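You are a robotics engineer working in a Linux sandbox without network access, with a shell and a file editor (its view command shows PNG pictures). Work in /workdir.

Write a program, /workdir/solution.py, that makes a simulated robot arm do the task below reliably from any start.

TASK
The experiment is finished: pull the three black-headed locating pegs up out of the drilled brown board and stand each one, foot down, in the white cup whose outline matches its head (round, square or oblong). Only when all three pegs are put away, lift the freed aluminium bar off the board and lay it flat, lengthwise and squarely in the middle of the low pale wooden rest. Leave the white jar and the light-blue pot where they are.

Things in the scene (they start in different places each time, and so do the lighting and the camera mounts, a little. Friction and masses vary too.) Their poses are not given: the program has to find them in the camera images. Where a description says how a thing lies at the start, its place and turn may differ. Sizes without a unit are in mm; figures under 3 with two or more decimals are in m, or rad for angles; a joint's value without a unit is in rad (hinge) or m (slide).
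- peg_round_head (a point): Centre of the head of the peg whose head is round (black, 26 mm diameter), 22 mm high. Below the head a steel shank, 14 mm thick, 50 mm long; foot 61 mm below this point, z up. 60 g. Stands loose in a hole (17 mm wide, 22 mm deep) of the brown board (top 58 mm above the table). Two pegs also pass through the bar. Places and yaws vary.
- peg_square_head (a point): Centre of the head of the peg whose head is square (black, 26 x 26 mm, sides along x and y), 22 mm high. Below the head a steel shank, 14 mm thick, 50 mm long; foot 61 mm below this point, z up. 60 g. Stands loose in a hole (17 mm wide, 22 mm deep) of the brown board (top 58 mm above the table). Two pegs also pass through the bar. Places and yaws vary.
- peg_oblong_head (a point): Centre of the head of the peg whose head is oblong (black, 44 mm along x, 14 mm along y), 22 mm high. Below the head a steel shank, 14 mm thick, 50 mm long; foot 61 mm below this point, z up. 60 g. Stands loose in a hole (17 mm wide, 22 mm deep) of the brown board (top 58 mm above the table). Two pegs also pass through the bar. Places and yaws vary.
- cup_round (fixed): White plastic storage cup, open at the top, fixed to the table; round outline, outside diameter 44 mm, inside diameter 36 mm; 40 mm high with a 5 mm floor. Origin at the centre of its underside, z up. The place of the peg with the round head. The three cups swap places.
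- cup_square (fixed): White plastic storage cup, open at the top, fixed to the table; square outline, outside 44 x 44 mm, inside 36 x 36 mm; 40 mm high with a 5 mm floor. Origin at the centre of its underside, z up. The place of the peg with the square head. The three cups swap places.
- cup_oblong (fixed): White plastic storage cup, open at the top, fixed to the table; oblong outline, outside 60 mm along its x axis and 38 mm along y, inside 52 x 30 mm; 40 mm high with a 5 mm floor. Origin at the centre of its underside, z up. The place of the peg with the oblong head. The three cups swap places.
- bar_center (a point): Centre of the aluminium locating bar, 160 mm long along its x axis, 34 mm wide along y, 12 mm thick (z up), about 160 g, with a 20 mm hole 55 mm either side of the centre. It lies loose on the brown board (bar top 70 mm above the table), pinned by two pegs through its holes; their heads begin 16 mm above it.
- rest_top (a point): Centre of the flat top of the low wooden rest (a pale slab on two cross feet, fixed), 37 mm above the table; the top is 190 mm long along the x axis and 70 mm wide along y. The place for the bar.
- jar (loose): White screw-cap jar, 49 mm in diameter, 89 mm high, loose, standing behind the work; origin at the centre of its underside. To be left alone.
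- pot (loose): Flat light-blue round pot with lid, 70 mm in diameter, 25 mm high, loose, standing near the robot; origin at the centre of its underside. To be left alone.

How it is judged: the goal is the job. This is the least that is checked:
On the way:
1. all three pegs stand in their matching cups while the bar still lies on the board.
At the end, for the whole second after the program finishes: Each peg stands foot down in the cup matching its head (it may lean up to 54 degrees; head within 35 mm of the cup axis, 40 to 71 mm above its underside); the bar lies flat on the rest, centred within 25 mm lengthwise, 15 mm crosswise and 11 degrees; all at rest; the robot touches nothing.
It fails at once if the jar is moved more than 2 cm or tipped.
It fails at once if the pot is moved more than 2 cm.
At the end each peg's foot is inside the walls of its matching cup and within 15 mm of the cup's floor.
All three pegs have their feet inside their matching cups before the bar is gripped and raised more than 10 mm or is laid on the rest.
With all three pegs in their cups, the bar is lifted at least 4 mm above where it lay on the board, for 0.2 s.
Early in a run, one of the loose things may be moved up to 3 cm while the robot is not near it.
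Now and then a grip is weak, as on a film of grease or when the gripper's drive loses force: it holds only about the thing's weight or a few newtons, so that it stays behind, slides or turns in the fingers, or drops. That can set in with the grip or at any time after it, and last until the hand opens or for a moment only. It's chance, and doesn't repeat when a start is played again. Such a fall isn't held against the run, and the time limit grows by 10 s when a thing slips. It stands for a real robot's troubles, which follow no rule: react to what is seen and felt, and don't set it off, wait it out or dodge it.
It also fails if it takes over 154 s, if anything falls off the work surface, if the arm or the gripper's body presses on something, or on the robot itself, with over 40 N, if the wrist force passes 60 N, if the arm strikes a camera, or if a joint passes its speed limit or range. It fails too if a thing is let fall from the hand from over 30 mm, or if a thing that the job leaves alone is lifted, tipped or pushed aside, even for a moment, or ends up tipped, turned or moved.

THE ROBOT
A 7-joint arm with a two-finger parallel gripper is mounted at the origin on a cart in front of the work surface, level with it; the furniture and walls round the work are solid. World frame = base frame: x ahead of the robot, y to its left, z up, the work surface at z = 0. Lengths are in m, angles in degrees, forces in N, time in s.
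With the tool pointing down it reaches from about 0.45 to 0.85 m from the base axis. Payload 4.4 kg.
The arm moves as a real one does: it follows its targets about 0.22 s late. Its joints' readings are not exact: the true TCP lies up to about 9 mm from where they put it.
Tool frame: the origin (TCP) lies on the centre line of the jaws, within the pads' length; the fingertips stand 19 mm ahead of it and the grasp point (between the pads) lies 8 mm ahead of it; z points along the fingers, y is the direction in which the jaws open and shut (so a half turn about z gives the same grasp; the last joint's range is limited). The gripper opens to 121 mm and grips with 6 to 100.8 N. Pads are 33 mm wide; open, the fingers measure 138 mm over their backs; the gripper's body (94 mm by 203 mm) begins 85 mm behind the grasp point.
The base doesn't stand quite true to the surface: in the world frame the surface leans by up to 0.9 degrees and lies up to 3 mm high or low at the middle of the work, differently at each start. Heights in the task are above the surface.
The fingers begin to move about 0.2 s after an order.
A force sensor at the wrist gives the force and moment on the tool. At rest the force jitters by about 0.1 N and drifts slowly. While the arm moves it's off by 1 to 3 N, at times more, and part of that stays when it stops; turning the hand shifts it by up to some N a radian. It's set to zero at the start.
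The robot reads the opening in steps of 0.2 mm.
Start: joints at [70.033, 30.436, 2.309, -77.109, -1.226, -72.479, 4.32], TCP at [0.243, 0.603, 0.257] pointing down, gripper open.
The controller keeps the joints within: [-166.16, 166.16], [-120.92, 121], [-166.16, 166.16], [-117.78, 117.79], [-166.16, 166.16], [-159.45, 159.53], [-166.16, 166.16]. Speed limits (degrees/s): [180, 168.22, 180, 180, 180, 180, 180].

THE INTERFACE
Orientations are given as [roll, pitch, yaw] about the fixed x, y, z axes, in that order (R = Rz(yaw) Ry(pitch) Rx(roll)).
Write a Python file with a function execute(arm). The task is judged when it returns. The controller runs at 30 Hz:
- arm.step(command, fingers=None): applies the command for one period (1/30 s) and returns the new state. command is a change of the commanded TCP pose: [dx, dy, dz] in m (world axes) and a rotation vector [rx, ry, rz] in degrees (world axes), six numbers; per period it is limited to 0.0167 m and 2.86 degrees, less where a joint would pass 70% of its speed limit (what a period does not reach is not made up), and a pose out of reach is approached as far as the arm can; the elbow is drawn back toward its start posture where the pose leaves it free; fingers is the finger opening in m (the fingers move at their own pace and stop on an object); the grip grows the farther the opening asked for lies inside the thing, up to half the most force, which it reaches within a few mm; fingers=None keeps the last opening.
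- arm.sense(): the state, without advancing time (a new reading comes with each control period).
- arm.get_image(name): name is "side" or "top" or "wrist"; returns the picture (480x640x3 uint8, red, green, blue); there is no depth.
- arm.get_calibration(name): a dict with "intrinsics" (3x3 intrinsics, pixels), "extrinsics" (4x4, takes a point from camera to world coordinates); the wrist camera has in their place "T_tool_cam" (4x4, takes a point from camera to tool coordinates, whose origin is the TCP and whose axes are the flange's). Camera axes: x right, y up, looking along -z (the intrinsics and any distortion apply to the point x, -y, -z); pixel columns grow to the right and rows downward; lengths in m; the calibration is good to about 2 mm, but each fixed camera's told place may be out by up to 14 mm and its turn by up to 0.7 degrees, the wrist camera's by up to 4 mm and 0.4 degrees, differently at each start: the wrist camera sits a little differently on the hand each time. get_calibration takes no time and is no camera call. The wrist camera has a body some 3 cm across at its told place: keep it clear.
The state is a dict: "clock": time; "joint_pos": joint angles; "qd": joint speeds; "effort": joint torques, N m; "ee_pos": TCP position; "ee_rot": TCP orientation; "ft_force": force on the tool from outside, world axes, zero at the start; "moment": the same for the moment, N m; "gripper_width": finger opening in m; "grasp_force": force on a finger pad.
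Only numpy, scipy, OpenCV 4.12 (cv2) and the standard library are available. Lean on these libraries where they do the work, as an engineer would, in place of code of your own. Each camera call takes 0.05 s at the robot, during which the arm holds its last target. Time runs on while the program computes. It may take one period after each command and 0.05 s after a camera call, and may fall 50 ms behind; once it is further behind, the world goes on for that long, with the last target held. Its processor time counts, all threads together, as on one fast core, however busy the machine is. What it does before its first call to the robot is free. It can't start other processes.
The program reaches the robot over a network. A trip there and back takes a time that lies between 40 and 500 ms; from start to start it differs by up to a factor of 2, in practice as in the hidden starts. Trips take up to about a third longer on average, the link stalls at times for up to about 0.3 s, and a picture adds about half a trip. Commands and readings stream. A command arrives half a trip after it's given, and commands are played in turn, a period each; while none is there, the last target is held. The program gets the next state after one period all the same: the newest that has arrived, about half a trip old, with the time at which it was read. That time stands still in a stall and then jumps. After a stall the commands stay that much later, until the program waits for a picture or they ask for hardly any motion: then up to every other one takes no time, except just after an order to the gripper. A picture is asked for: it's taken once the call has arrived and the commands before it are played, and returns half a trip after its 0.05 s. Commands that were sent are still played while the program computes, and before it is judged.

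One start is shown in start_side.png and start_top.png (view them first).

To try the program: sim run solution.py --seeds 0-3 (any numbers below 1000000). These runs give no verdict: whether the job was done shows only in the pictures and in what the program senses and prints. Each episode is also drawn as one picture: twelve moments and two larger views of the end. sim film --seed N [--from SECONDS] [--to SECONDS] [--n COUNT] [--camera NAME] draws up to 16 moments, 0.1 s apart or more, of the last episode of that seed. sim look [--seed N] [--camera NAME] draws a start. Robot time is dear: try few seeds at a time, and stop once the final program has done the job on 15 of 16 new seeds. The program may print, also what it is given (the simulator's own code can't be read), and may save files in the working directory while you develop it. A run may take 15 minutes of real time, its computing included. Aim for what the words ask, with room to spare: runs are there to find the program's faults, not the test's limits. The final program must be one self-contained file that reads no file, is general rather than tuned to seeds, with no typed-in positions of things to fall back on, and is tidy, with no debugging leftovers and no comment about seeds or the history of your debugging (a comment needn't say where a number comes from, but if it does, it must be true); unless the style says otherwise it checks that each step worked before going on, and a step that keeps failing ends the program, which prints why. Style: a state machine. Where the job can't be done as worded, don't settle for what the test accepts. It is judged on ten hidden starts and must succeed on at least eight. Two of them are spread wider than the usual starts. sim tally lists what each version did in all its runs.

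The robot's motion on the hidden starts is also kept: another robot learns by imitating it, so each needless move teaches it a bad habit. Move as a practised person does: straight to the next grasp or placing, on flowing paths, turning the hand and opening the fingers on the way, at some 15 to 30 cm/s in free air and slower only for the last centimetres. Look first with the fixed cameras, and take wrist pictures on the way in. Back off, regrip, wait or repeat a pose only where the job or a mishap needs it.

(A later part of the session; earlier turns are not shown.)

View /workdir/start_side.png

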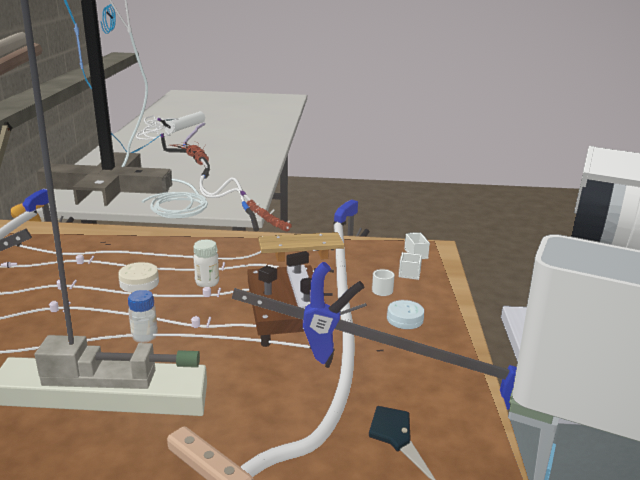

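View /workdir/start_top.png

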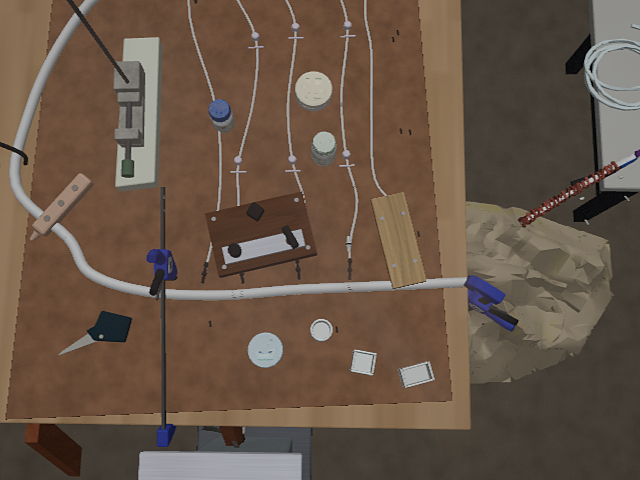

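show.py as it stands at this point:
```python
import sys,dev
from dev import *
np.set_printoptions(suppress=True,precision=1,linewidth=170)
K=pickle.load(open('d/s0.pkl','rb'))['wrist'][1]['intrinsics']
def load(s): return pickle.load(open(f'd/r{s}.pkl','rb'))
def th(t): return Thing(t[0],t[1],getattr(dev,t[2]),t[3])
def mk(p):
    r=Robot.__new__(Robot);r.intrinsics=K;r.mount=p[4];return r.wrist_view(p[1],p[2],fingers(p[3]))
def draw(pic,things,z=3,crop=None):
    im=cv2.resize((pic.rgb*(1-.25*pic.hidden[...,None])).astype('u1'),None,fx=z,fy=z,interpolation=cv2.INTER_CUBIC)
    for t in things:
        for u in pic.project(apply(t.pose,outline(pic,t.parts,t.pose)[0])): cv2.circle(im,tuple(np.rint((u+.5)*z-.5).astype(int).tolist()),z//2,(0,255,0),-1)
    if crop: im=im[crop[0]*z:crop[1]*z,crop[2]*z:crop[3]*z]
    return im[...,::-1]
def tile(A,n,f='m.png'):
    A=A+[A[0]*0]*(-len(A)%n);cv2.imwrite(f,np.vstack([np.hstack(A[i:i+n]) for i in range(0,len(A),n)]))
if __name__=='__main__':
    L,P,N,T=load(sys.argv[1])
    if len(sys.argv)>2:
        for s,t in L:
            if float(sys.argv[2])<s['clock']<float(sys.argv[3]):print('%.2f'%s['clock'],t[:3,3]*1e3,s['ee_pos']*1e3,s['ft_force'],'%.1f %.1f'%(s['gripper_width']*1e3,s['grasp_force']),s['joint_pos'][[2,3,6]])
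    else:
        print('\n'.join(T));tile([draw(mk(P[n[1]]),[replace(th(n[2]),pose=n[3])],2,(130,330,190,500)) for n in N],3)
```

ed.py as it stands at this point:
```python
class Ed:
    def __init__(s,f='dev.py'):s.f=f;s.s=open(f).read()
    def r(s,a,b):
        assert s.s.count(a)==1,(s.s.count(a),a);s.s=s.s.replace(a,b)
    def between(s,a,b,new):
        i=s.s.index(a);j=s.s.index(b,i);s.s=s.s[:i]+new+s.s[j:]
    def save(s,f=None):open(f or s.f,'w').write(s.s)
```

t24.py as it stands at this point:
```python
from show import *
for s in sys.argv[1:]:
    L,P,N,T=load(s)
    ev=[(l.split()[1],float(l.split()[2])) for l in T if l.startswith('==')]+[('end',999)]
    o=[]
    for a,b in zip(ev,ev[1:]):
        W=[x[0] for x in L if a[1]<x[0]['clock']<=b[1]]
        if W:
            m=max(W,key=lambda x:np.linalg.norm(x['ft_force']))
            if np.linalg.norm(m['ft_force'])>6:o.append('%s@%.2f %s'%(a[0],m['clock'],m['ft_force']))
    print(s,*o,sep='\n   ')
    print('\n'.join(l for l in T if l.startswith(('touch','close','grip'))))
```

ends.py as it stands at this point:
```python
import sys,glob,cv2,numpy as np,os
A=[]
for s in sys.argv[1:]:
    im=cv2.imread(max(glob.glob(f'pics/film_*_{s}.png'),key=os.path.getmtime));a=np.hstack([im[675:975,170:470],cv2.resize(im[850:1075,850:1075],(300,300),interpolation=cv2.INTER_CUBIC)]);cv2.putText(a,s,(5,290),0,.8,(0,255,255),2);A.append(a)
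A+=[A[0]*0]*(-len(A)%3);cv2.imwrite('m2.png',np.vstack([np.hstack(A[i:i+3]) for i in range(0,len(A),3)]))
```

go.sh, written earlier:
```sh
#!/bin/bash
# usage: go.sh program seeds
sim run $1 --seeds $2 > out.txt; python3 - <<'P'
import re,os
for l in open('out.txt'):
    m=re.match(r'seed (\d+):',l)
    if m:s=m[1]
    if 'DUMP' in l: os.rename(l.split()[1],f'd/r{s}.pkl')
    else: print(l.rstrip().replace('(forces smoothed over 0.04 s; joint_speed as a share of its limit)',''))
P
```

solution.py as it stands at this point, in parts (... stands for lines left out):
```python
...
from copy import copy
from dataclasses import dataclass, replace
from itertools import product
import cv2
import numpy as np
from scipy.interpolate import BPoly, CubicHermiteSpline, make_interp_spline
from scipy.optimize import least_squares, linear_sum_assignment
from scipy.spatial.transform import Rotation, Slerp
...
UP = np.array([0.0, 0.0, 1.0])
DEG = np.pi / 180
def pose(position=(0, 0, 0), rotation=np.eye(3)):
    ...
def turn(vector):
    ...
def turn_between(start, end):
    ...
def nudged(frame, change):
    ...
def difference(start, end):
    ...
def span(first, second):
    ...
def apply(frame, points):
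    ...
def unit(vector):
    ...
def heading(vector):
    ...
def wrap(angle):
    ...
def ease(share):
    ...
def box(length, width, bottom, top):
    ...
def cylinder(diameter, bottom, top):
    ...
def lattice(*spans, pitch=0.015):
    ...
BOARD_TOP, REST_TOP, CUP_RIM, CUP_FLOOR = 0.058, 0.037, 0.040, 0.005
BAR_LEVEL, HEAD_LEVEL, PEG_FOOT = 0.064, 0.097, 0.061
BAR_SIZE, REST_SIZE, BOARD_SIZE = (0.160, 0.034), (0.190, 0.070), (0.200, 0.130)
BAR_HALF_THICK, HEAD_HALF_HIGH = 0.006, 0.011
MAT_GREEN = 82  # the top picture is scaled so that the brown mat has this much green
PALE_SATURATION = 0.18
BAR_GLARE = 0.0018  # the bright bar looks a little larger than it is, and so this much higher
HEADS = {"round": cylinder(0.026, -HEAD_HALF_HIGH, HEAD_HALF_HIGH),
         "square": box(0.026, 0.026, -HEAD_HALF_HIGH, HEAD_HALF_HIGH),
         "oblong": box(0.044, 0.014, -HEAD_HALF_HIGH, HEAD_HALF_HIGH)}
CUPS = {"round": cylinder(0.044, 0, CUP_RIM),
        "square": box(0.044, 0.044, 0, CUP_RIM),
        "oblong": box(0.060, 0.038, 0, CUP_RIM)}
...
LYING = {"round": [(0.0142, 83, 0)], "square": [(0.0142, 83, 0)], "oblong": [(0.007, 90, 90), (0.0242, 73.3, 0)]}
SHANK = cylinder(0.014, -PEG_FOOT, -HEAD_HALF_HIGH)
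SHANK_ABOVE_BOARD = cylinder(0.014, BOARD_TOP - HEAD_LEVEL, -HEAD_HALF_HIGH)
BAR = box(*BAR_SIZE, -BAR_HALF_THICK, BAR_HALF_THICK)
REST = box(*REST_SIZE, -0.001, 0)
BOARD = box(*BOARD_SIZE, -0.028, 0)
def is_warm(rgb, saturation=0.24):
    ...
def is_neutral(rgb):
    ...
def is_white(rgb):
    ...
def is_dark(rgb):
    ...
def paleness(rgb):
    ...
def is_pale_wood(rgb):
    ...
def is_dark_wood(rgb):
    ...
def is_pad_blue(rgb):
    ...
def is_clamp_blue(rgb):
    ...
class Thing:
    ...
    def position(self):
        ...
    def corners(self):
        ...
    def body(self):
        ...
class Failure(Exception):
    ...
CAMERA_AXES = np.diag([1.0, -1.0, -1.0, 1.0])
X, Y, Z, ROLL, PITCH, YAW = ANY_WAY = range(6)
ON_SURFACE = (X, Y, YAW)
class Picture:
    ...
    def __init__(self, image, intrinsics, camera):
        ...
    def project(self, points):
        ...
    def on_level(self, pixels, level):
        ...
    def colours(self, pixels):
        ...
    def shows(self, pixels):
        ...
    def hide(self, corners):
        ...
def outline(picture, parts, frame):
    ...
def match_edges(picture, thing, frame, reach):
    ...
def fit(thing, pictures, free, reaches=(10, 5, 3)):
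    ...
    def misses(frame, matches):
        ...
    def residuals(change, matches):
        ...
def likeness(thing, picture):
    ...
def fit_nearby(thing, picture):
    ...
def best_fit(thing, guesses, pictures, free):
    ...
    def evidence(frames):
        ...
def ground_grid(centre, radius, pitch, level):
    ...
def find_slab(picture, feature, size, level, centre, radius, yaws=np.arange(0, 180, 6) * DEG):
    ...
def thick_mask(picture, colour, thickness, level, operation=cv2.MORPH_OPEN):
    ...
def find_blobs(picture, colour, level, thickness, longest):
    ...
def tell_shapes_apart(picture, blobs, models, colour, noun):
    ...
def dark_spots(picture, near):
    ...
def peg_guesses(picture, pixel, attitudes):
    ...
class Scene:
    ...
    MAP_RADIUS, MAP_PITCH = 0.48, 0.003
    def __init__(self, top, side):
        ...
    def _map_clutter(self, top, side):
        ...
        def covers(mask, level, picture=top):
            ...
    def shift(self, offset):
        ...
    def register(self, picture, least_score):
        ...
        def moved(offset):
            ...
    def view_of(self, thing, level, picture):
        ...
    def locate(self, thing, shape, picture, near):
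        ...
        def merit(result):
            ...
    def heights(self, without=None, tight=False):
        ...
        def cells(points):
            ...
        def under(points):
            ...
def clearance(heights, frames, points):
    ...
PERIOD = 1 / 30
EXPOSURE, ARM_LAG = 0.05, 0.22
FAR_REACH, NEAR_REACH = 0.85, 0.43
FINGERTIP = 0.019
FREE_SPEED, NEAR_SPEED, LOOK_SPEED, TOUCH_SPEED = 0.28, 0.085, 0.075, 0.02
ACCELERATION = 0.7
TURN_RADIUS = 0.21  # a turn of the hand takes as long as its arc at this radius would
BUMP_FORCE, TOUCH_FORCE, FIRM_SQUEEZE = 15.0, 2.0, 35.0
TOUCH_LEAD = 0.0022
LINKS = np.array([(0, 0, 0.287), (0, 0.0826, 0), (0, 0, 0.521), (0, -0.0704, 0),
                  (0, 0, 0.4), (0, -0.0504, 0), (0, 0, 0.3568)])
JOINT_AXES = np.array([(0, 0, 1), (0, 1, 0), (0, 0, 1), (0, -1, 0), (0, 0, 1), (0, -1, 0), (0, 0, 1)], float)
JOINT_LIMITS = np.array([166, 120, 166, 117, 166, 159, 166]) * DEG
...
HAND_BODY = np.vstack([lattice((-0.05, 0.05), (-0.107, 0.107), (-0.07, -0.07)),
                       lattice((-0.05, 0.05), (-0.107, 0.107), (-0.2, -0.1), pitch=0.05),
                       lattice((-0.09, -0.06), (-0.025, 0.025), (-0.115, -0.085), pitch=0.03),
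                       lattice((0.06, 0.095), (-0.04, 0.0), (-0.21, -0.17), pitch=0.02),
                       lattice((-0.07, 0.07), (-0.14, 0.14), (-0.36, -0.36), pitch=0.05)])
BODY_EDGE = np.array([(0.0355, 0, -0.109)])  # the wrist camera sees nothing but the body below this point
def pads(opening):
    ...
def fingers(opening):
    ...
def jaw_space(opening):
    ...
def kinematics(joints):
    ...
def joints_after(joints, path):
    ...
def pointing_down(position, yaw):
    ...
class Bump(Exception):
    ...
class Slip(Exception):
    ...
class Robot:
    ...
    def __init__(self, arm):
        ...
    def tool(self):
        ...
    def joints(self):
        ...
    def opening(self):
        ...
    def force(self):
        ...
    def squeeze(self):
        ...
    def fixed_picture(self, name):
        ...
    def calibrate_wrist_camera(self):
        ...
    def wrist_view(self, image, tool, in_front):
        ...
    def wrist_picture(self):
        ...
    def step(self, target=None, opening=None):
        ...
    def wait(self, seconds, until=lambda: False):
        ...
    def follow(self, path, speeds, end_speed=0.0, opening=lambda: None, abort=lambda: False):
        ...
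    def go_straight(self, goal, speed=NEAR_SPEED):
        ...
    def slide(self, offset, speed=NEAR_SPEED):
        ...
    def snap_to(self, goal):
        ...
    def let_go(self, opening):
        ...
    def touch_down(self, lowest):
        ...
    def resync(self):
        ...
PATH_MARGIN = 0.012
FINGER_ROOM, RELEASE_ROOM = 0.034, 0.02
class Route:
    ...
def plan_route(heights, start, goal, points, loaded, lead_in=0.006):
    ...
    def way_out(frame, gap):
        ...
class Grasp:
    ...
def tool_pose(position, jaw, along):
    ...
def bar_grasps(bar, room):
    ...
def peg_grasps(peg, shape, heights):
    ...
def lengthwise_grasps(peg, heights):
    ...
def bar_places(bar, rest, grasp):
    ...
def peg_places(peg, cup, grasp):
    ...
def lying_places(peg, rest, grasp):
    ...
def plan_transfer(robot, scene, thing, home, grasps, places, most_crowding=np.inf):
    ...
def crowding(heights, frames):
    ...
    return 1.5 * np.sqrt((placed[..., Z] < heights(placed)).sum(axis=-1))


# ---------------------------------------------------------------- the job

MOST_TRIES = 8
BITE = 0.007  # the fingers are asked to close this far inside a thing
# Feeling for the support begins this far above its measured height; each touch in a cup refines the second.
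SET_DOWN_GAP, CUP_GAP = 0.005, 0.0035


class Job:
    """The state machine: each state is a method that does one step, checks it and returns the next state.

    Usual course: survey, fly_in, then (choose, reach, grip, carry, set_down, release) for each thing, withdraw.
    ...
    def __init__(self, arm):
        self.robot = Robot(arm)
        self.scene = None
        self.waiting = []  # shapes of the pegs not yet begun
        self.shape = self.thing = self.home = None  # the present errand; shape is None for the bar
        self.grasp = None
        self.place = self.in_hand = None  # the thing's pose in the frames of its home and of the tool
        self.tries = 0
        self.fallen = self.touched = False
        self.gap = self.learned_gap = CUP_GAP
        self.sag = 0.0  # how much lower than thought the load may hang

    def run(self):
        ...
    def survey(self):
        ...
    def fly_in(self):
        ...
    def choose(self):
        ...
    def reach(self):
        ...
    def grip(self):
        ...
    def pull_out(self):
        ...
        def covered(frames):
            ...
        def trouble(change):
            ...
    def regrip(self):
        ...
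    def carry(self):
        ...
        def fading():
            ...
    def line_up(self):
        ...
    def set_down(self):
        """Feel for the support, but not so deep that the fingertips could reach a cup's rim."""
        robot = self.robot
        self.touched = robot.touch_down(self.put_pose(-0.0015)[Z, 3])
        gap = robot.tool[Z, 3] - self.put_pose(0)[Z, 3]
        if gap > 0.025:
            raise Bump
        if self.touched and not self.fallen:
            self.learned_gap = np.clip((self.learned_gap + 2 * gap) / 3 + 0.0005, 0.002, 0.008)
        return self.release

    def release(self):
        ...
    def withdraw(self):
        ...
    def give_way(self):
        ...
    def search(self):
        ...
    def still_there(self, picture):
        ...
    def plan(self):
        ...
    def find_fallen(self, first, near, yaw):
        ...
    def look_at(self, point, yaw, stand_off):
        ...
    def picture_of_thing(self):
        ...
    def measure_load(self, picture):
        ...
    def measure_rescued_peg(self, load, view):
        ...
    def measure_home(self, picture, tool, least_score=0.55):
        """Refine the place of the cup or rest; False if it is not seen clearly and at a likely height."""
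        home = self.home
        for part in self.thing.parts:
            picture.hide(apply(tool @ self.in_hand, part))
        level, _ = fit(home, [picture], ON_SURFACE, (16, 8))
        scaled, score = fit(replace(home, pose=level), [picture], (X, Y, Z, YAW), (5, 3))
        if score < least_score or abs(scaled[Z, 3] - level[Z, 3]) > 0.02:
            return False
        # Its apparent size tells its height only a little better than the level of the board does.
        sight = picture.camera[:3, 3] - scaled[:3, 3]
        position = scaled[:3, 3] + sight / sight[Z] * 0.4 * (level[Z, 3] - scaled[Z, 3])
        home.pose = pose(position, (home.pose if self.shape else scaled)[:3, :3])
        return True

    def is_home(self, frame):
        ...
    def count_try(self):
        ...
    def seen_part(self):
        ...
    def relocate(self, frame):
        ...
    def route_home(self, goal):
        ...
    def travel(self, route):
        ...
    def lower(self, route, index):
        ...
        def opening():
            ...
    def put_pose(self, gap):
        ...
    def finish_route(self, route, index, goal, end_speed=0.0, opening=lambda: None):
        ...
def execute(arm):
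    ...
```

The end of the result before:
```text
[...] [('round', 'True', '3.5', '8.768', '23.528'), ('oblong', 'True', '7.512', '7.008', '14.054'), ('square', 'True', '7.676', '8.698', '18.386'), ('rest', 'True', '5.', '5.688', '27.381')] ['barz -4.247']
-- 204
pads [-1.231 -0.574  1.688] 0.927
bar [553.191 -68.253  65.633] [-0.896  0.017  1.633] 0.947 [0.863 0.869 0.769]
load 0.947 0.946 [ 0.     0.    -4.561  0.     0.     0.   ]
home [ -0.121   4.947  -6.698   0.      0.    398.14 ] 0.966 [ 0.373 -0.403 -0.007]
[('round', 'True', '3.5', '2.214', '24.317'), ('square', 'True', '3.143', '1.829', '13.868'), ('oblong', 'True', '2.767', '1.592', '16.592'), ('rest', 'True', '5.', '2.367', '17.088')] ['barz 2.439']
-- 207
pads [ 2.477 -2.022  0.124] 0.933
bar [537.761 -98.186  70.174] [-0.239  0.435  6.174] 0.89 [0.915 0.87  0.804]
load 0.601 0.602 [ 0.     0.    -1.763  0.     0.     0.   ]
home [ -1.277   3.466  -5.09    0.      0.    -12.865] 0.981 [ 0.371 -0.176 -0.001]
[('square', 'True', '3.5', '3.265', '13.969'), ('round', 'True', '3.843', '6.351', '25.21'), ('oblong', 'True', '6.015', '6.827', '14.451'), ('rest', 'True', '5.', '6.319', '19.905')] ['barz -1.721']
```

```bash
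cd /workdir && cat > t25.py <<'E'
from show import *
R={'cup':[],'rest':[]}
for s in (11,15,16,17,18,19,20,21,22,23,24,25,26,27,28,5,10,202,204,207):
    L,P,N,T=load(s);bad=False
    for l in T:
        if l.startswith('FORCED'):bad=True
        if l.startswith('== choose'):bad=False
        if l.startswith('home'):dz=float(l.split('[')[1].split(']')[0].split()[2])
        if l.startswith('touch') and not bad:R['rest' if ' rest' in l else 'cup'].append((dz,float(l.split('[')[0].split()[-1])))
for k,v in R.items():
    v=np.array(v);print(k,len(v),np.polyfit(v[:,0],v[:,1],1).tolist())
    for w in(.4,.55,.7,.85):
        g=v[:,1]+(w-.4)*v[:,0];print('  ',w,'mean %.1f sd %.1f min %.1f max %.1f'%(g.mean(),g.std(),g.min(),g.max()))
E
python3 t25.py
```

```text
cup 51 [-0.31596341754172713, 1.4708126379992459]
   0.4 mean 2.9 sd 2.8 min -3.1 max 8.8
   0.55 mean 2.2 sd 2.5 min -3.2 max 6.7
   0.7 mean 1.5 sd 2.4 min -3.4 max 5.7
   0.85 mean 0.8 sd 2.5 min -4.3 max 5.9
rest 17 [-0.11971863313952774, 4.160309273184549]
   0.4 mean 4.8 sd 1.6 min 2.4 max 7.9
   0.55 mean 4.0 sd 1.5 min 1.3 max 6.6
   0.7 mean 3.1 sd 1.7 min -0.1 max 5.7
   0.85 mean 2.3 sd 2.0 min -1.6 max 5.3
```

```bash
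cd /workdir && cat > fx.py <<'E'
from ed import *
e=Ed()
e.r("# Its apparent size tells its height only a little better than the level of the board does.","# Its apparent size tells its height less well than the level of the board does.")
e.r("sight[Z] * 0.4 *","sight[Z] * 0.7 *")
e.r("""# Feeling for the support begins this far above its measured height; each touch in a cup refines the second.
SET_DOWN_GAP, CUP_GAP = 0.005, 0.0035""","""# Feeling for the support begins this far above its measured height; a touch in a cup refines it for the next cup.
SET_DOWN_GAP = 0.005""")
e.r("self.learned_gap = CUP_GAP","self.learned_gap = SET_DOWN_GAP")
e.r("self.put_pose(-0.0015)","self.put_pose(-0.0035)")
e.r("/ 3 + 0.0005, 0.002, 0.008)","/ 3 + 0.001, 0.001, 0.008)")
e.save()
E
python3 fx.py; grep -v '#DBG' dev.py > solution.py; awk 'length>120' solution.py; grep -n CUP_GAP solution.py; ./go.sh dev.py 202,207,19 | grep -v drawn; python3 t24.py 202 207 19 | grep -v '^close\|^grip'
```

```text
seed 202: ran (36.49 s, 0.42 s of it while the program computed)
  peaks : {'wrist_N': 12.12, 'joint_speed': 0.44}
  printed:
    Done: the pegs stand in their cups and the bar lies on the rest.
seed 207: ran (34.24 s, 0.34 s of it while the program computed)
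  peaks : {'wrist_N': 20.46, 'joint_speed': 0.43}
  printed:
    Done: the pegs stand in their cups and the bar lies on the rest.
seed 19: ran (38.4 s, 0.4 s of it while the program computed)
  peaks : {'wrist_N': 18.28, 'joint_speed': 0.3}
  printed:
    Done: the pegs stand in their cups and the bar lies on the rest.
3 run
202
   set_down@9.93 [ 0.1 -0.3  8.8]
   release@10.03 [ 0.   0.1 13.1]
   release@18.35 [-0.8  2.2 12. ]
   set_down@25.88 [-0.4  0.8  8. ]
   release@25.91 [-0.5  1.3 12.1]
   carry@29.77 [-3.4  2.3 10.2]
   release@34.11 [-0.8  1.6  7.1]
touch round cup True 5. 4.963 [ 0.059 -0.264  8.765] 22.228
touch oblong cup True 5.975 3.197 [-0.47   0.771  5.152] 14.936
touch square cup True 5.123 9.093 [-0.477  1.338 12.115] 17.475
touch rest True 5. 0.645 [-0.145  1.184  4.056] 26.319
207
   set_down@9.14 [-1.3  0.5 10.3]
   release@9.32 [-1.4  2.2 20.9]
   set_down@16.48 [-0.5 -0.4  6.5]
   release@16.60 [-1.1  0.8 15.2]
   carry@20.34 [-1.6  0.7  6. ]
   set_down@24.46 [-0.4  0.7  7.5]
   release@24.59 [-2.  2. 15.]
   grip@28.19 [-2.9  1.   5.9]
   carry@28.32 [-3.8  1.7 11.6]
touch square cup True 5. 9.243 [-0.161  1.915 20.631] 13.547
touch round cup True 8. 6.498 [-0.422  0.11   9.856] 23.493
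touch oblong cup True 7.999 5.559 [-1.113  0.833  9.487] 17.396
touch rest True 5. 2.996 [-0.005  0.042  1.147] 23.623
19
   set_down@10.89 [-0.7  0.7 12. ]
   release@11.00 [-1.3  1.2 19.2]
   set_down@19.77 [ 0.9  1.3 14.6]
   release@19.91 [ 0.4  2.  18.7]
   set_down@28.78 [-0.  -0.4  6.4]
   release@29.01 [-1.4  2.  13.7]
   carry@32.50 [-3.6  1.4 10.4]
   release@36.01 [-1.2  1.8  8.7]
touch round cup True 5. -0.083 [-0.677  0.67  11.983] 24.233
touch square cup True 2.611 -2.198 [ 0.853  1.333 14.611] 15.351
touch oblong cup True 1. -2.395 [0.024 0.304 8.069] 16.944
touch rest True 5. 1.046 [-1.072  1.509  5.93 ] 16.259
```

```bash
cd /workdir && for s in 207 202; do python3 show.py $s | grep -B3 -A2 '^home' | grep -v '^==\|^--'; echo; done; python3 show.py 207 7.7 9.5
```

```text
pic 7.608 7.775
load 0.964 0.965 [0.    0.    4.377 0.    0.    0.   ]
home [ -0.59    3.951  -5.092   0.      0.    -11.848] 0.981 [ 0.372 -0.176 -0.001]
touch square cup True 5. 9.243 [-0.161  1.915 20.631] 13.547
pic 14.392 14.575
load 0.81 0.81 [ 0.     0.    -3.545  0.     0.     0.   ]
home [ -2.169   8.331  -6.791   0.      0.    500.816] 0.971 [ 0.364 -0.261 -0.002]
touch round cup True 8. 6.498 [-0.422  0.11   9.856] 23.493
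pic 22.183 22.358
load 0.47 0.471 [ 0.     0.    -0.086  0.     0.     0.   ]
home [ -1.488  11.574  -4.525   0.      0.    -11.493] 0.981 [ 0.313 -0.355 -0.   ]
touch oblong cup True 7.999 5.559 [-1.113  0.833  9.487] 17.396
pic 29.4 29.6
load 0.938 0.941 [0.    0.    1.074 0.    0.    0.   ]
home [ -3.858   5.623 -11.277   0.      0.    -13.257] 0.83 [ 0.614 -0.331  0.03 ]
touch rest True 5. 2.996 [-0.005  0.042  1.147] 23.623

pic 7.892 8.067
load 0.794 0.475 [ 0.     0.    -5.308  0.     0.     0.   ]
home [ -1.734   7.758 -14.541   0.      0.     70.876] 0.968 [ 0.358 -0.257 -0.011]
touch round cup True 5. 4.963 [ 0.059 -0.264  8.765] 22.228
pic 15.642 15.808
load 0.536 0.536 [ 0.     0.    -1.306  0.     0.     0.   ]
home [ -1.623  10.084 -12.606   0.      0.     -4.285] 0.986 [ 0.404 -0.374 -0.009]
touch oblong cup True 5.975 3.197 [-0.47   0.771  5.152] 14.936
RETAKE 0.325
pic 24.358 24.517
load 0.841 0.504 [0.    0.    4.236 0.    0.    0.   ]
home [ -2.605  11.994 -13.363   0.      0.     -5.306] 0.975 [ 0.31  -0.343 -0.01 ]
touch square cup True 5.123 9.093 [-0.477  1.338 12.115] 17.475
pic 30.808 30.975
load 0.924 0.924 [0.    0.    3.347 0.    0.    0.   ]
home [ -6.258   5.568 -15.011   0.      0.     -2.155] 0.82 [ 0.617 -0.335  0.026]
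touch rest True 5. 0.645 [-0.145  1.184  4.056] 26.319

7.82 [ 407.5 -176.3  160.2] [ 418.  -174.5  163.7] [-1.2 -0.1 -0.9] 25.8 50.4 [ -16.3 -109.3   60. ]
7.85 [ 404.2 -176.8  158.9] [ 416.1 -174.8  163.2] [-1.3 -0.1 -0.8] 25.8 50.4 [ -16.4 -109.5   60. ]
7.88 [ 400.2 -177.3  157.3] [ 414.7 -175.1  162.8] [-1.3  0.1 -1.1] 25.8 50.4 [ -16.4 -109.7   60. ]
7.92 [ 395.6 -177.9  155. ] [ 413.7 -175.3  162.4] [-0.7 -0.6 -0.9] 25.8 50.4 [ -16.5 -109.8   60. ]
7.95 [ 390.5 -178.4  152.1] [ 412.8 -175.4  162.1] [ 0.1 -0.6 -0.7] 25.8 50.4 [ -16.5 -109.9   60. ]
7.97 [ 385.2 -178.7  148.3] [ 412.1 -175.5  161.8] [ 0.  -0.7 -0.5] 25.8 50.4 [ -16.6 -110.    60. ]
8.01 [ 380.6 -178.9  143.7] [ 410.8 -175.7  161.3] [ 0.  -0.1 -0.4] 25.8 50.4 [ -16.6 -110.2   60. ]
8.04 [ 377.5 -178.9  138.9] [ 409.  -175.9  160.5] [ 0.7  0.  -0.2] 25.8 50.4 [ -16.7 -110.4   60. ]
8.08 [ 375.6 -178.9  134.1] [ 405.8 -176.4  159.1] [ 0.5 -0.1  0.5] 25.8 50.4 [ -16.8 -110.8   59.9]
8.12 [ 374.9 -178.9  129.8] [ 402.6 -176.8  157.6] [ 0.2  0.6 -0.1] 25.8 50.4 [ -17.  -111.3   59.9]
8.15 [ 374.8 -178.9  126.2] [ 399.  -177.2  155.6] [0.3 0.1 1. ] 25.8 50.4 [ -17.2 -111.7   59.8]
8.18 [ 374.8 -178.9  123.1] [ 395.1 -177.6  153.1] [-0.1 -0.1 -0.6] 25.8 50.4 [ -17.4 -112.3   59.7]
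8.21 [ 374.8 -178.9  120.3] [ 392.2 -177.9  151.1] [-0.2 -0.8 -0.2] 25.8 50.4 [ -17.6 -112.7   59.6]
8.24 [ 374.8 -178.9  117.5] [ 388.6 -178.2  148. ] [-0.7  0.  -1.1] 25.8 50.4 [ -17.8 -113.2   59.4]
8.28 [ 374.8 -178.9  114.6] [ 384.8 -178.5  143.7] [-1.1  0.8 -0.5] 25.8 50.4 [ -18.1 -113.8   59.1]
8.32 [ 374.8 -178.9  111.8] [ 382.3 -178.7  140.2] [-1.9  0.1 -1.1] 25.8 50.4 [ -18.3 -114.3   58.9]
8.35 [ 374.8 -178.9  109. ] [ 380.3 -178.9  136.6] [-1.9 -0.1 -1.9] 25.8 50.4 [ -18.5 -114.6   58.7]
8.38 [ 374.8 -178.9  106.2] [ 378.9 -179.1  133.1] [-0.8  0.6 -1.4] 25.8 50.4 [ -18.6 -114.9   58.5]
8.42 [ 374.8 -178.9  103.3] [ 377.8 -179.2  129.6] [-0.9  0.2 -1.6] 25.8 50.4 [ -18.8 -115.2   58.2]
8.45 [ 374.8 -178.9  100.5] [ 377.  -179.3  126.3] [-0.9 -0.1 -1.3] 25.8 50.4 [ -18.9 -115.4   58. ]
8.48 [ 374.8 -178.9   97.7] [ 376.5 -179.3  123.1] [-0.4  0.2 -0.7] 25.8 50.4 [ -19.  -115.6   57.7]
8.52 [ 374.8 -178.9   94.9] [ 376.2 -179.2  120.1] [-1.1 -0.2 -1. ] 25.8 50.4 [ -19.1 -115.8   57.4]
8.55 [ 374.8 -178.9   92.1] [ 375.9 -179.2  117.1] [-1.   0.3 -0.9] 25.8 50.4 [ -19.3 -115.9   57.1]
8.57 [ 374.8 -178.9   89.4] [ 375.8 -179.1  114.8] [-0.8  0.7 -1.4] 25.8 50.4 [ -19.4 -116.    56.9]
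8.61 [ 374.8 -178.9   87.8] [ 375.6 -179.1  111.9] [-0.8  0.5 -1. ] 25.8 50.4 [ -19.6 -116.1   56.6]
8.65 [ 374.8 -178.9   86.2] [ 375.5 -179.   108.3] [-0.1  0.1 -0.9] 25.8 50.4 [ -19.8 -116.3   56.2]
8.68 [ 374.8 -178.9   85.1] [ 375.4 -178.9  105.5] [-0.2 -0.5 -1. ] 25.8 50.4 [ -19.9 -116.4   55.8]
8.72 [ 374.8 -178.9   84.4] [ 375.4 -178.9  102.7] [-0.4 -0.6 -0.9] 25.8 50.4 [ -20.1 -116.5   55.5]
8.74 [ 374.8 -178.9   83.7] [ 375.3 -178.9  100.6] [-0.4 -0.5 -0.9] 25.8 50.4 [ -20.3 -116.6   55.2]
8.76 [ 374.8 -178.9   83.1] [ 375.3 -178.8   99.3] [ 0.1 -1.2 -1.4] 25.8 50.4 [ -20.4 -116.6   55. ]
8.82 [ 374.8 -178.9   82.4] [ 375.  -178.8   94.9] [-1.1  0.1 -1.1] 25.8 50.4 [ -20.7 -116.7   54.4]
8.85 [ 374.8 -178.9   81.7] [ 374.9 -178.8   92.7] [ 0.  -0.9 -1.6] 25.8 22.7 [ -20.9 -116.8   54.1]
8.88 [ 374.8 -178.9   81.6] [ 374.8 -178.8   90.8] [-1.  -0.5 -0.4] 25.8 13.9 [ -21.  -116.8   53.9]
8.92 [ 374.8 -178.9   81.6] [ 374.8 -178.7   89.2] [-0.9  0.  -1.2] 25.8 13.5 [ -21.2 -116.9   53.6]
8.95 [ 374.8 -178.9   81.6] [ 374.8 -178.7   87.9] [-0.5 -0.6 -1.2] 25.8 13.5 [ -21.3 -116.9   53.4]
8.98 [ 374.8 -178.9   81.6] [ 374.8 -178.7   86.8] [-0.2 -0.  -0.9] 25.8 13.5 [ -21.4 -116.9   53.2]
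9.01 [ 374.8 -178.9   81.5] [ 374.9 -178.8   86. ] [-0.5 -0.1 -1. ] 25.8 13.5 [ -21.4 -116.9   53.1]
9.05 [ 374.8 -178.9   81.5] [ 374.9 -178.8   85. ] [-0.8  0.1 -0.9] 25.8 13.5 [ -21.5 -117.    52.9]
9.08 [ 374.8 -178.9   81.5] [ 375.  -178.8   84.4] [-0.7  0.4 -1.1] 25.8 13.5 [ -21.6 -117.    52.8]
9.11 [ 374.8 -178.9   81.4] [ 375.  -178.8   84. ] [-0.5 -0.  -1.1] 25.8 13.5 [ -21.6 -117.    52.7]
9.14 [ 374.8 -178.9   81.4] [ 375.  -178.8   83.6] [-1.3  0.5 10.3] 25.8 13.6 [ -21.7 -117.    52.6]
9.18 [ 374.8 -178.9   83.6] [ 375.  -178.9   83.5] [-0.2  1.9 20.6] 25.8 13.5 [ -21.7 -117.    52.6]
9.22 [ 374.8 -178.9   83.6] [ 375.  -179.    83.6] [-1.   2.1 19.2] 26.0 13.6 [ -21.8 -117.    52.5]
9.25 [ 374.8 -178.9   83.6] [ 375.  -179.    83.6] [-1.4  1.9 19.1] 26.0 13.6 [ -21.8 -117.    52.5]
9.28 [ 374.8 -178.9   83.6] [ 375.  -179.    83.5] [-1.6  2.1 20.4] 26.0 13.6 [ -21.8 -117.    52.5]
9.32 [ 374.8 -178.9   83.6] [ 375.  -179.    83.5] [-1.4  2.2 20.9] 26.0 13.5 [ -21.8 -117.    52.4]
9.35 [ 374.8 -178.9   83.6] [ 374.9 -179.    83.6] [-1.4  2.1 18.1] 26.0 13.5 [ -21.8 -117.    52.4]
9.38 [ 374.8 -178.9   83.6] [ 374.9 -179.    83.6] [-1.   2.2 15.1] 26.0 13.5 [ -21.9 -117.    52.4]
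9.42 [ 374.8 -178.9   83.6] [ 374.9 -178.9   83.6] [-0.7  1.8 12.7] 26.0 13.5 [ -21.9 -117.    52.4]
9.45 [ 374.8 -178.9   83.6] [ 374.9 -178.9   83.6] [-0.5  1.8 11. ] 26.0 13.5 [ -21.9 -117.    52.4]
9.48 [ 374.8 -178.9   83.6] [ 374.9 -178.9   83.6] [-0.3  1.6  9.5] 25.8 13.5 [ -21.9 -117.    52.4]
```

```bash
cd /workdir && sed -i 's/(self.learned_gap + 2 \* gap) \/ 3/(self.learned_gap + 2 * (gap - self.sag)) \/ 3/' dev.py && grep -v '#DBG' dev.py > solution.py && grep -n 'gap - self.sag' solution.py && awk 'length>120' solution.py; md5sum solution.py; ./go.sh solution.py 300-307 | grep -v 'drawn\|printed'; python3 ends.py 300 301 302 303 304 305 306 307
```

View /workdir/m2.png

```text
1243:            self.learned_gap = np.clip((self.learned_gap + 2 * (gap - self.sag)) / 3 + 0.001, 0.001, 0.008)
92fdfda84ead291efaf3f3cd9de6d0d8  solution.py
seed 300: ran (37.68 s, 0.33 s of it while the program computed)
  peaks : {'wrist_N': 16.5, 'joint_speed': 0.44}
    Done: the pegs stand in their cups and the bar lies on the rest.
seed 301: ran (34.52 s, 0.42 s of it while the program computed)
  peaks : {'wrist_N': 20.41, 'joint_speed': 0.39}
    Done: the pegs stand in their cups and the bar lies on the rest.
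seed 302: ran (39.48 s, 0.49 s of it while the program computed)
  peaks : {'wrist_N': 15.81, 'joint_speed': 0.45}
    Done: the pegs stand in their cups and the bar lies on the rest.
seed 303: ran (39.6 s, 0.31 s of it while the program computed)
  peaks : {'wrist_N': 20.21, 'joint_speed': 0.28}
    The grip on the round peg is fading; putting it back.
    Done: the pegs stand in their cups and the bar lies on the rest.
seed 304: ran (36.05 s, 0.3 s of it while the program computed)
  peaks : {'wrist_N': 21.94, 'joint_speed': 0.47}
    Done: the pegs stand in their cups and the bar lies on the rest.
seed 305: ran (40.23 s, 0.47 s of it while the program computed)
  peaks : {'wrist_N': 19.22, 'joint_speed': 0.37}
    The grip on the oblong peg is fading; putting it back.
    The grip on the oblong peg is fading; putting it back.
    Done: the pegs stand in their cups and the bar lies on the rest.
seed 306: ran (35.64 s, 0.37 s of it while the program computed)
  peaks : {'wrist_N': 20.29, 'joint_speed': 0.42}
    Done: the pegs stand in their cups and the bar lies on the rest.
seed 307: ran (36.25 s, 0.5 s of it while the program computed)
  peaks : {'wrist_N': 20.18, 'joint_speed': 0.42}
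    Done: the pegs stand in their cups and the bar lies on the rest.
8 run
```

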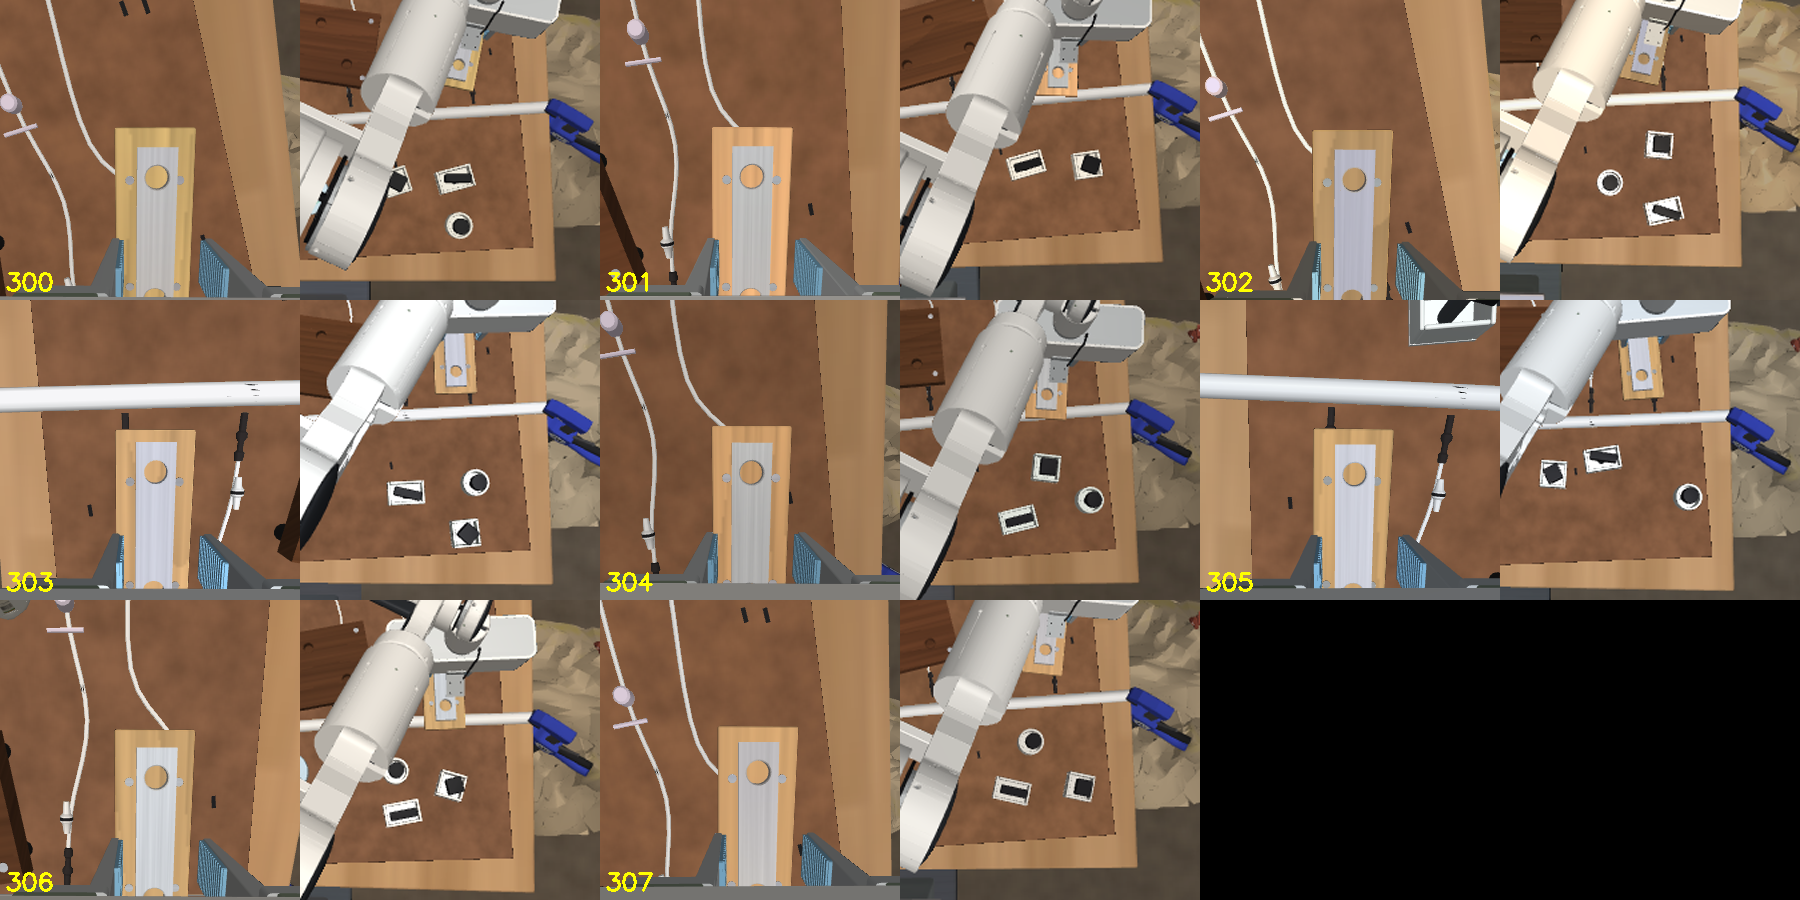

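```bash
cd /workdir && ./go.sh solution.py 308-315 | grep -v 'drawn\|printed'; python3 ends.py 308 309 310 311 312 313 314 315; sim film --seed 301 --from 27 --to 34.5 --n 4 --camera top
```

View /workdir/m2.png

```text
seed 308: ran (37.78 s, 0.37 s of it while the program computed)
  peaks : {'wrist_N': 22.08, 'joint_speed': 0.29}
    The grip on the round peg is fading; putting it back.
    The grip on the square peg is fading; putting it back.
    Done: the pegs stand in their cups and the bar lies on the rest.
seed 309: ran (38.63 s, 0.34 s of it while the program computed)
  peaks : {'wrist_N': 13.92, 'joint_speed': 0.29}
    The grip on the oblong peg is fading; putting it back.
    Done: the pegs stand in their cups and the bar lies on the rest.
seed 310: ran (33.08 s, 0.42 s of it while the program computed)
  peaks : {'wrist_N': 17.22, 'joint_speed': 0.46}
    Done: the pegs stand in their cups and the bar lies on the rest.
seed 311: ran (34.09 s, 0.37 s of it while the program computed)
  peaks : {'wrist_N': 20.95, 'joint_speed': 0.45}
    Done: the pegs stand in their cups and the bar lies on the rest.
seed 312: ran (35.98 s, 0.44 s of it while the program computed)
  peaks : {'wrist_N': 18.37, 'joint_speed': 0.3}
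    Done: the pegs stand in their cups and the bar lies on the rest.
seed 313: ran (38.77 s, 0.36 s of it while the program computed)
  peaks : {'wrist_N': 21.18, 'joint_speed': 0.46}
    The grip on the square peg is fading; putting it back.
    The grip on the oblong peg is fading; putting it back.
    Done: the pegs stand in their cups and the bar lies on the rest.
seed 314: ran (37.21 s, 0.46 s of it while the program computed)
  peaks : {'wrist_N': 20.57, 'joint_speed': 0.38}
    Done: the pegs stand in their cups and the bar lies on the rest.
seed 315: ran (36.67 s, 0.48 s of it while the program computed)
  peaks : {'wrist_N': 17.06, 'joint_speed': 0.43}
    Done: the pegs stand in their cups and the bar lies on the rest.
8 run
picture: /workdir/pics/part_0_301.png
```

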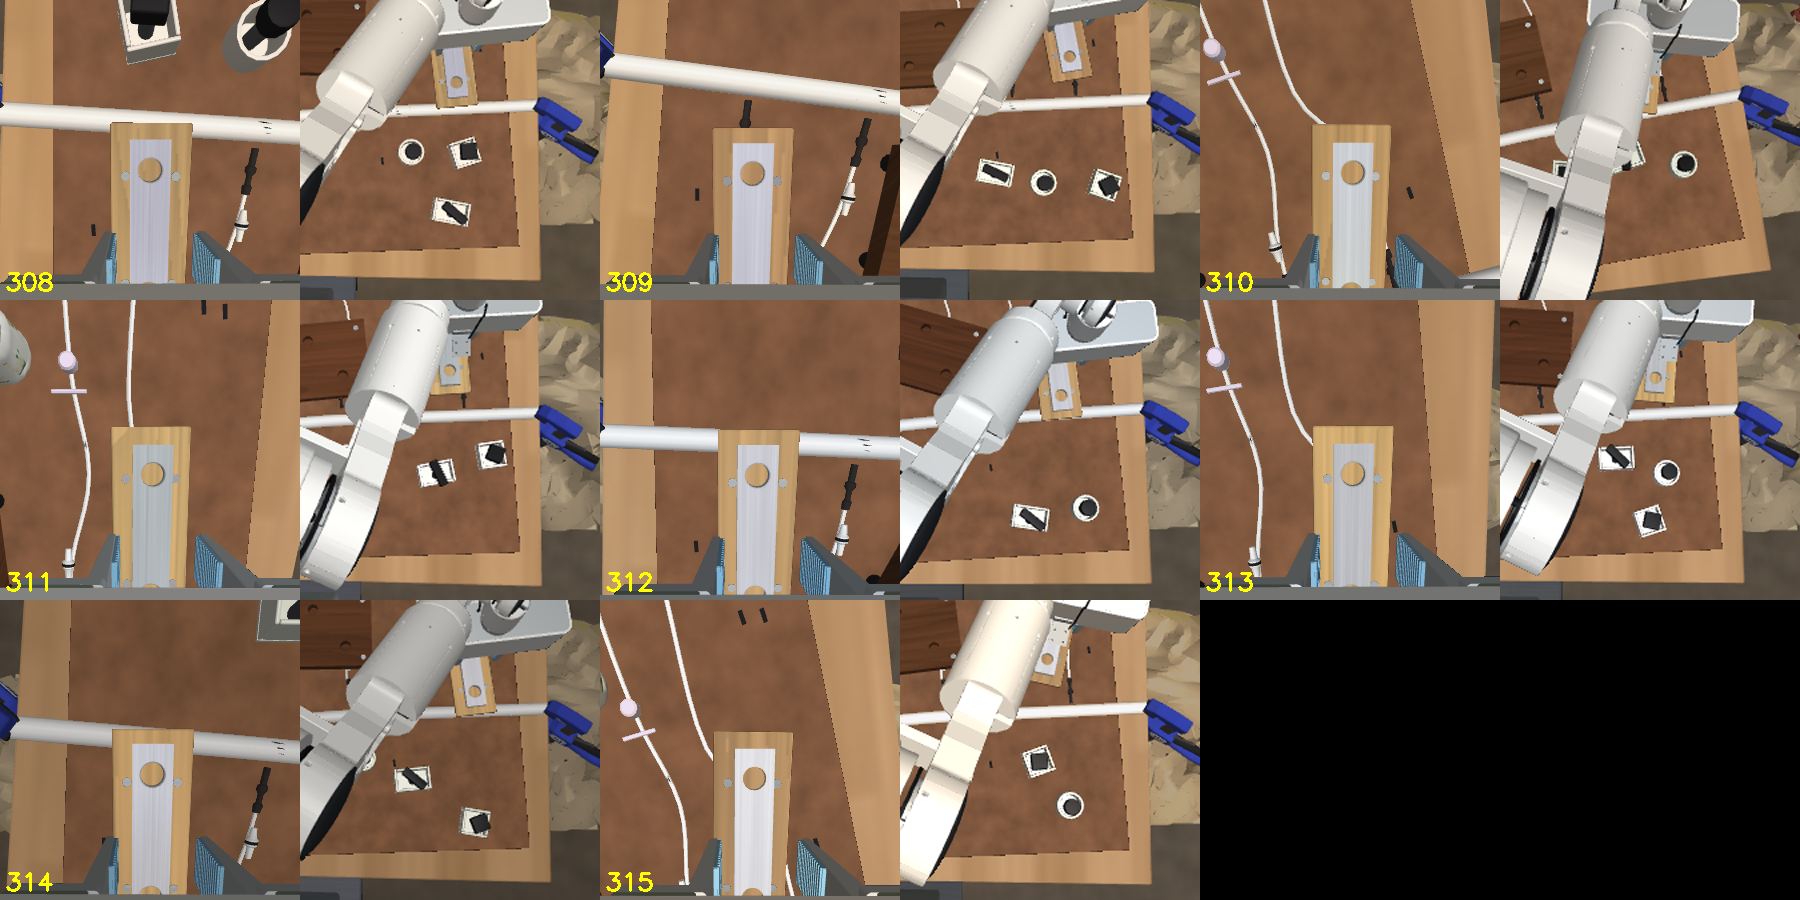

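```bash
cd /workdir && python3 - <<'E'
import subprocess,cv2,numpy as np
A=[]
for s,t in ((301,34.5),(310,33.1),(311,34.1),(312,36),(314,37.2),(315,36.7)):
    o=subprocess.run(f'sim film --seed {s} --from {t-6.2:.1f} --to {t-6:.1f} --n 1 --camera top',shell=True,capture_output=True,text=True).stdout
    im=cv2.resize(cv2.imread(o.split()[-1]),(640,480));cv2.putText(im,str(s),(5,470),0,.8,(0,255,255),2);A.append(im)
cv2.imwrite('m3.png',np.vstack([np.hstack(A[:3]),np.hstack(A[3:])]))
E
sim tally | tail -45; md5sum solution.py; wc -l solution.py; grep -n -i 'dbg\|seed\|pickle' solution.py
```

View /workdir/m3.png

```text
versions 1-8: 28 runs
version 9, drop.py: 3 runs, on seeds 11-13; peak wrist force 19 N, highest fall 60 mm, largest shift of a thing to be left alone 0 mm
version 10, drop.py: 2 runs, on seeds 14-15; peak wrist force 13 N, highest fall 8 mm, largest shift of a thing to be left alone 0 mm
version 11, dev.py: 4 runs, on seeds 11,15-17; peak wrist force 15 N, highest fall 4 mm, largest shift of a thing to be left alone 0 mm
version 12, dev.py: 8 runs, on seeds 15,18-24; peak wrist force 19 N, highest fall 4 mm, largest shift of a thing to be left alone 0 mm
version 13, drop.py: 4 runs, on seeds 5,9-10,25; peak wrist force 35 N, highest fall 84 mm, largest shift of a thing to be left alone 0 mm
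version 14, drop.py: 4 runs, on seeds 5,10,25-26; peak wrist force 52 N, highest fall 96 mm, largest shift of a thing to be left alone 0 mm
version 15, drop.py: 3 runs, on seeds 5,27-28; peak wrist force 24 N, highest fall 80 mm, largest shift of a thing to be left alone 0 mm
version 16, drop.py: 3 runs, on seeds 5,27-28; peak wrist force 31 N, highest fall 73 mm, largest shift of a thing to be left alone 0 mm
version 17, solution.py: 8 runs, on seeds 200-207; peak wrist force 47 N, highest fall 2 mm, largest shift of a thing to be left alone 0 mm
version 18, dev.py: 3 runs, on seeds 202,204,207; peak wrist force 37 N, highest fall 4 mm, largest shift of a thing to be left alone 0 mm
version 19, dev.py: 3 runs, on seeds 19,202,207; peak wrist force 20 N, highest fall 0 mm, largest shift of a thing to be left alone 0 mm
version 20, solution.py as it stands: 16 runs, on seeds 300-315; peak wrist force 22 N, highest fall 2 mm, largest shift of a thing to be left alone 0 mm
92fdfda84ead291efaf3f3cd9de6d0d8  solution.py
1479 solution.py
```

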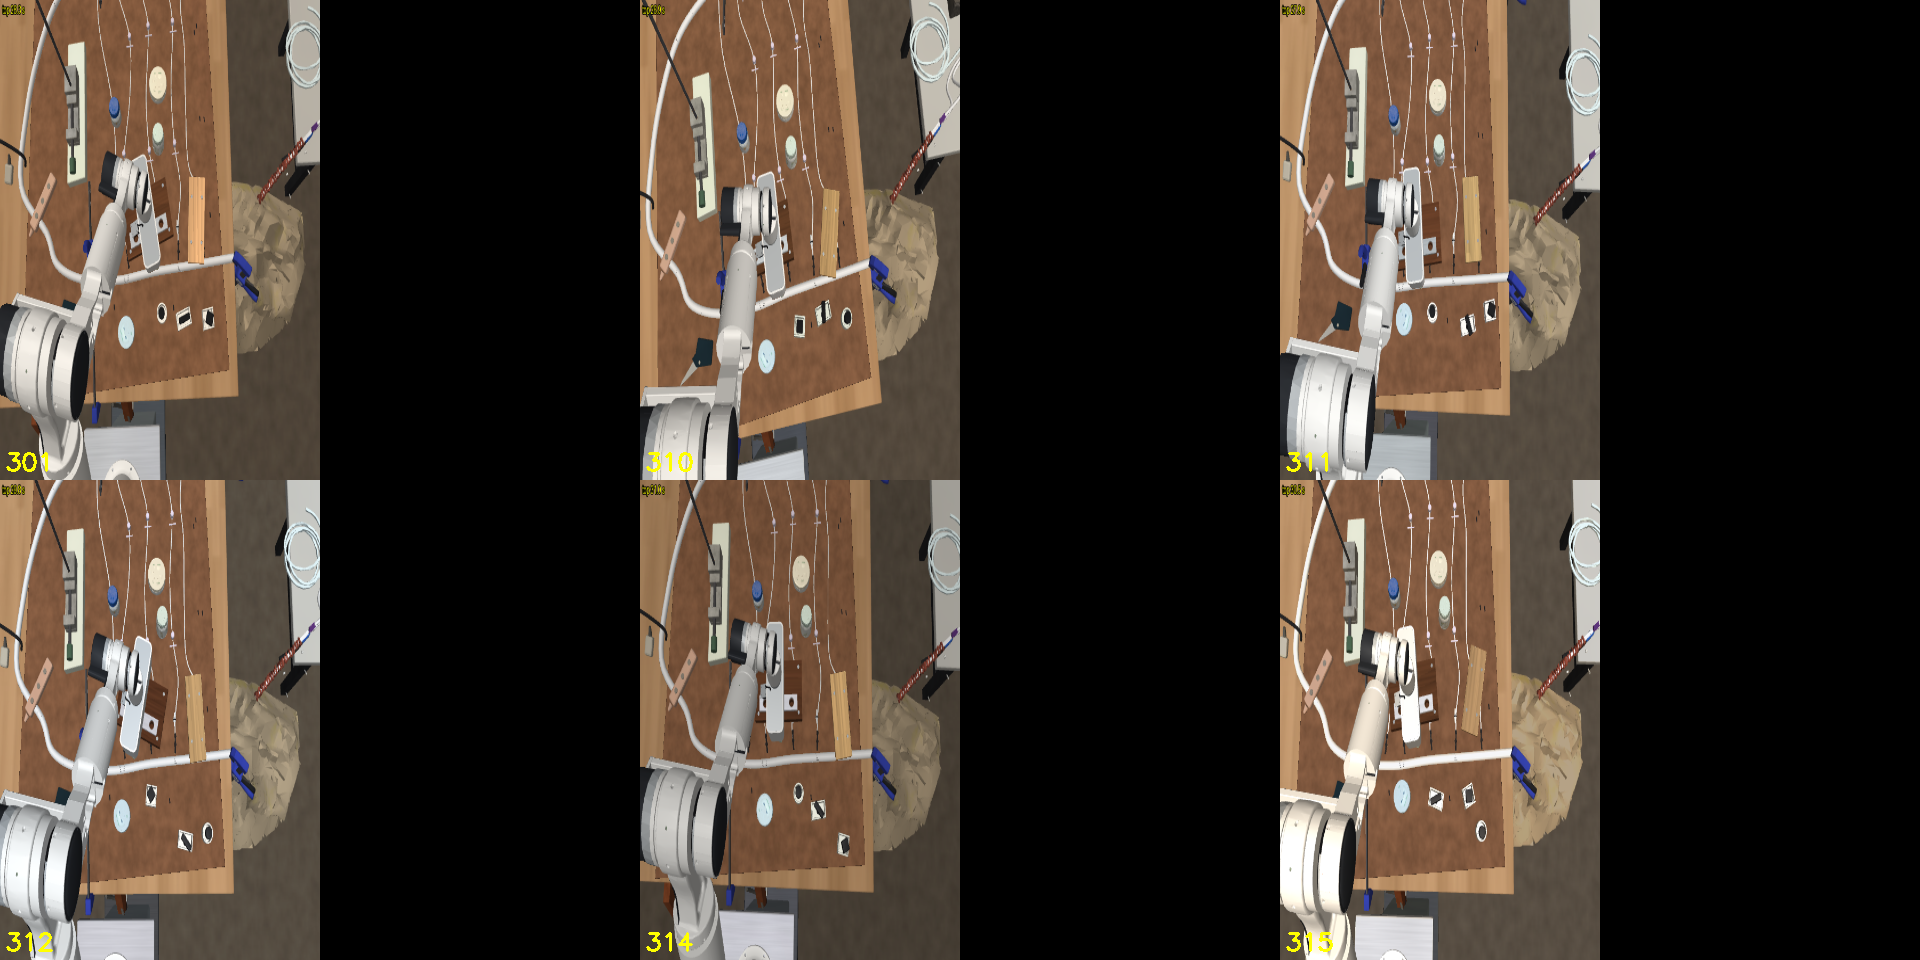

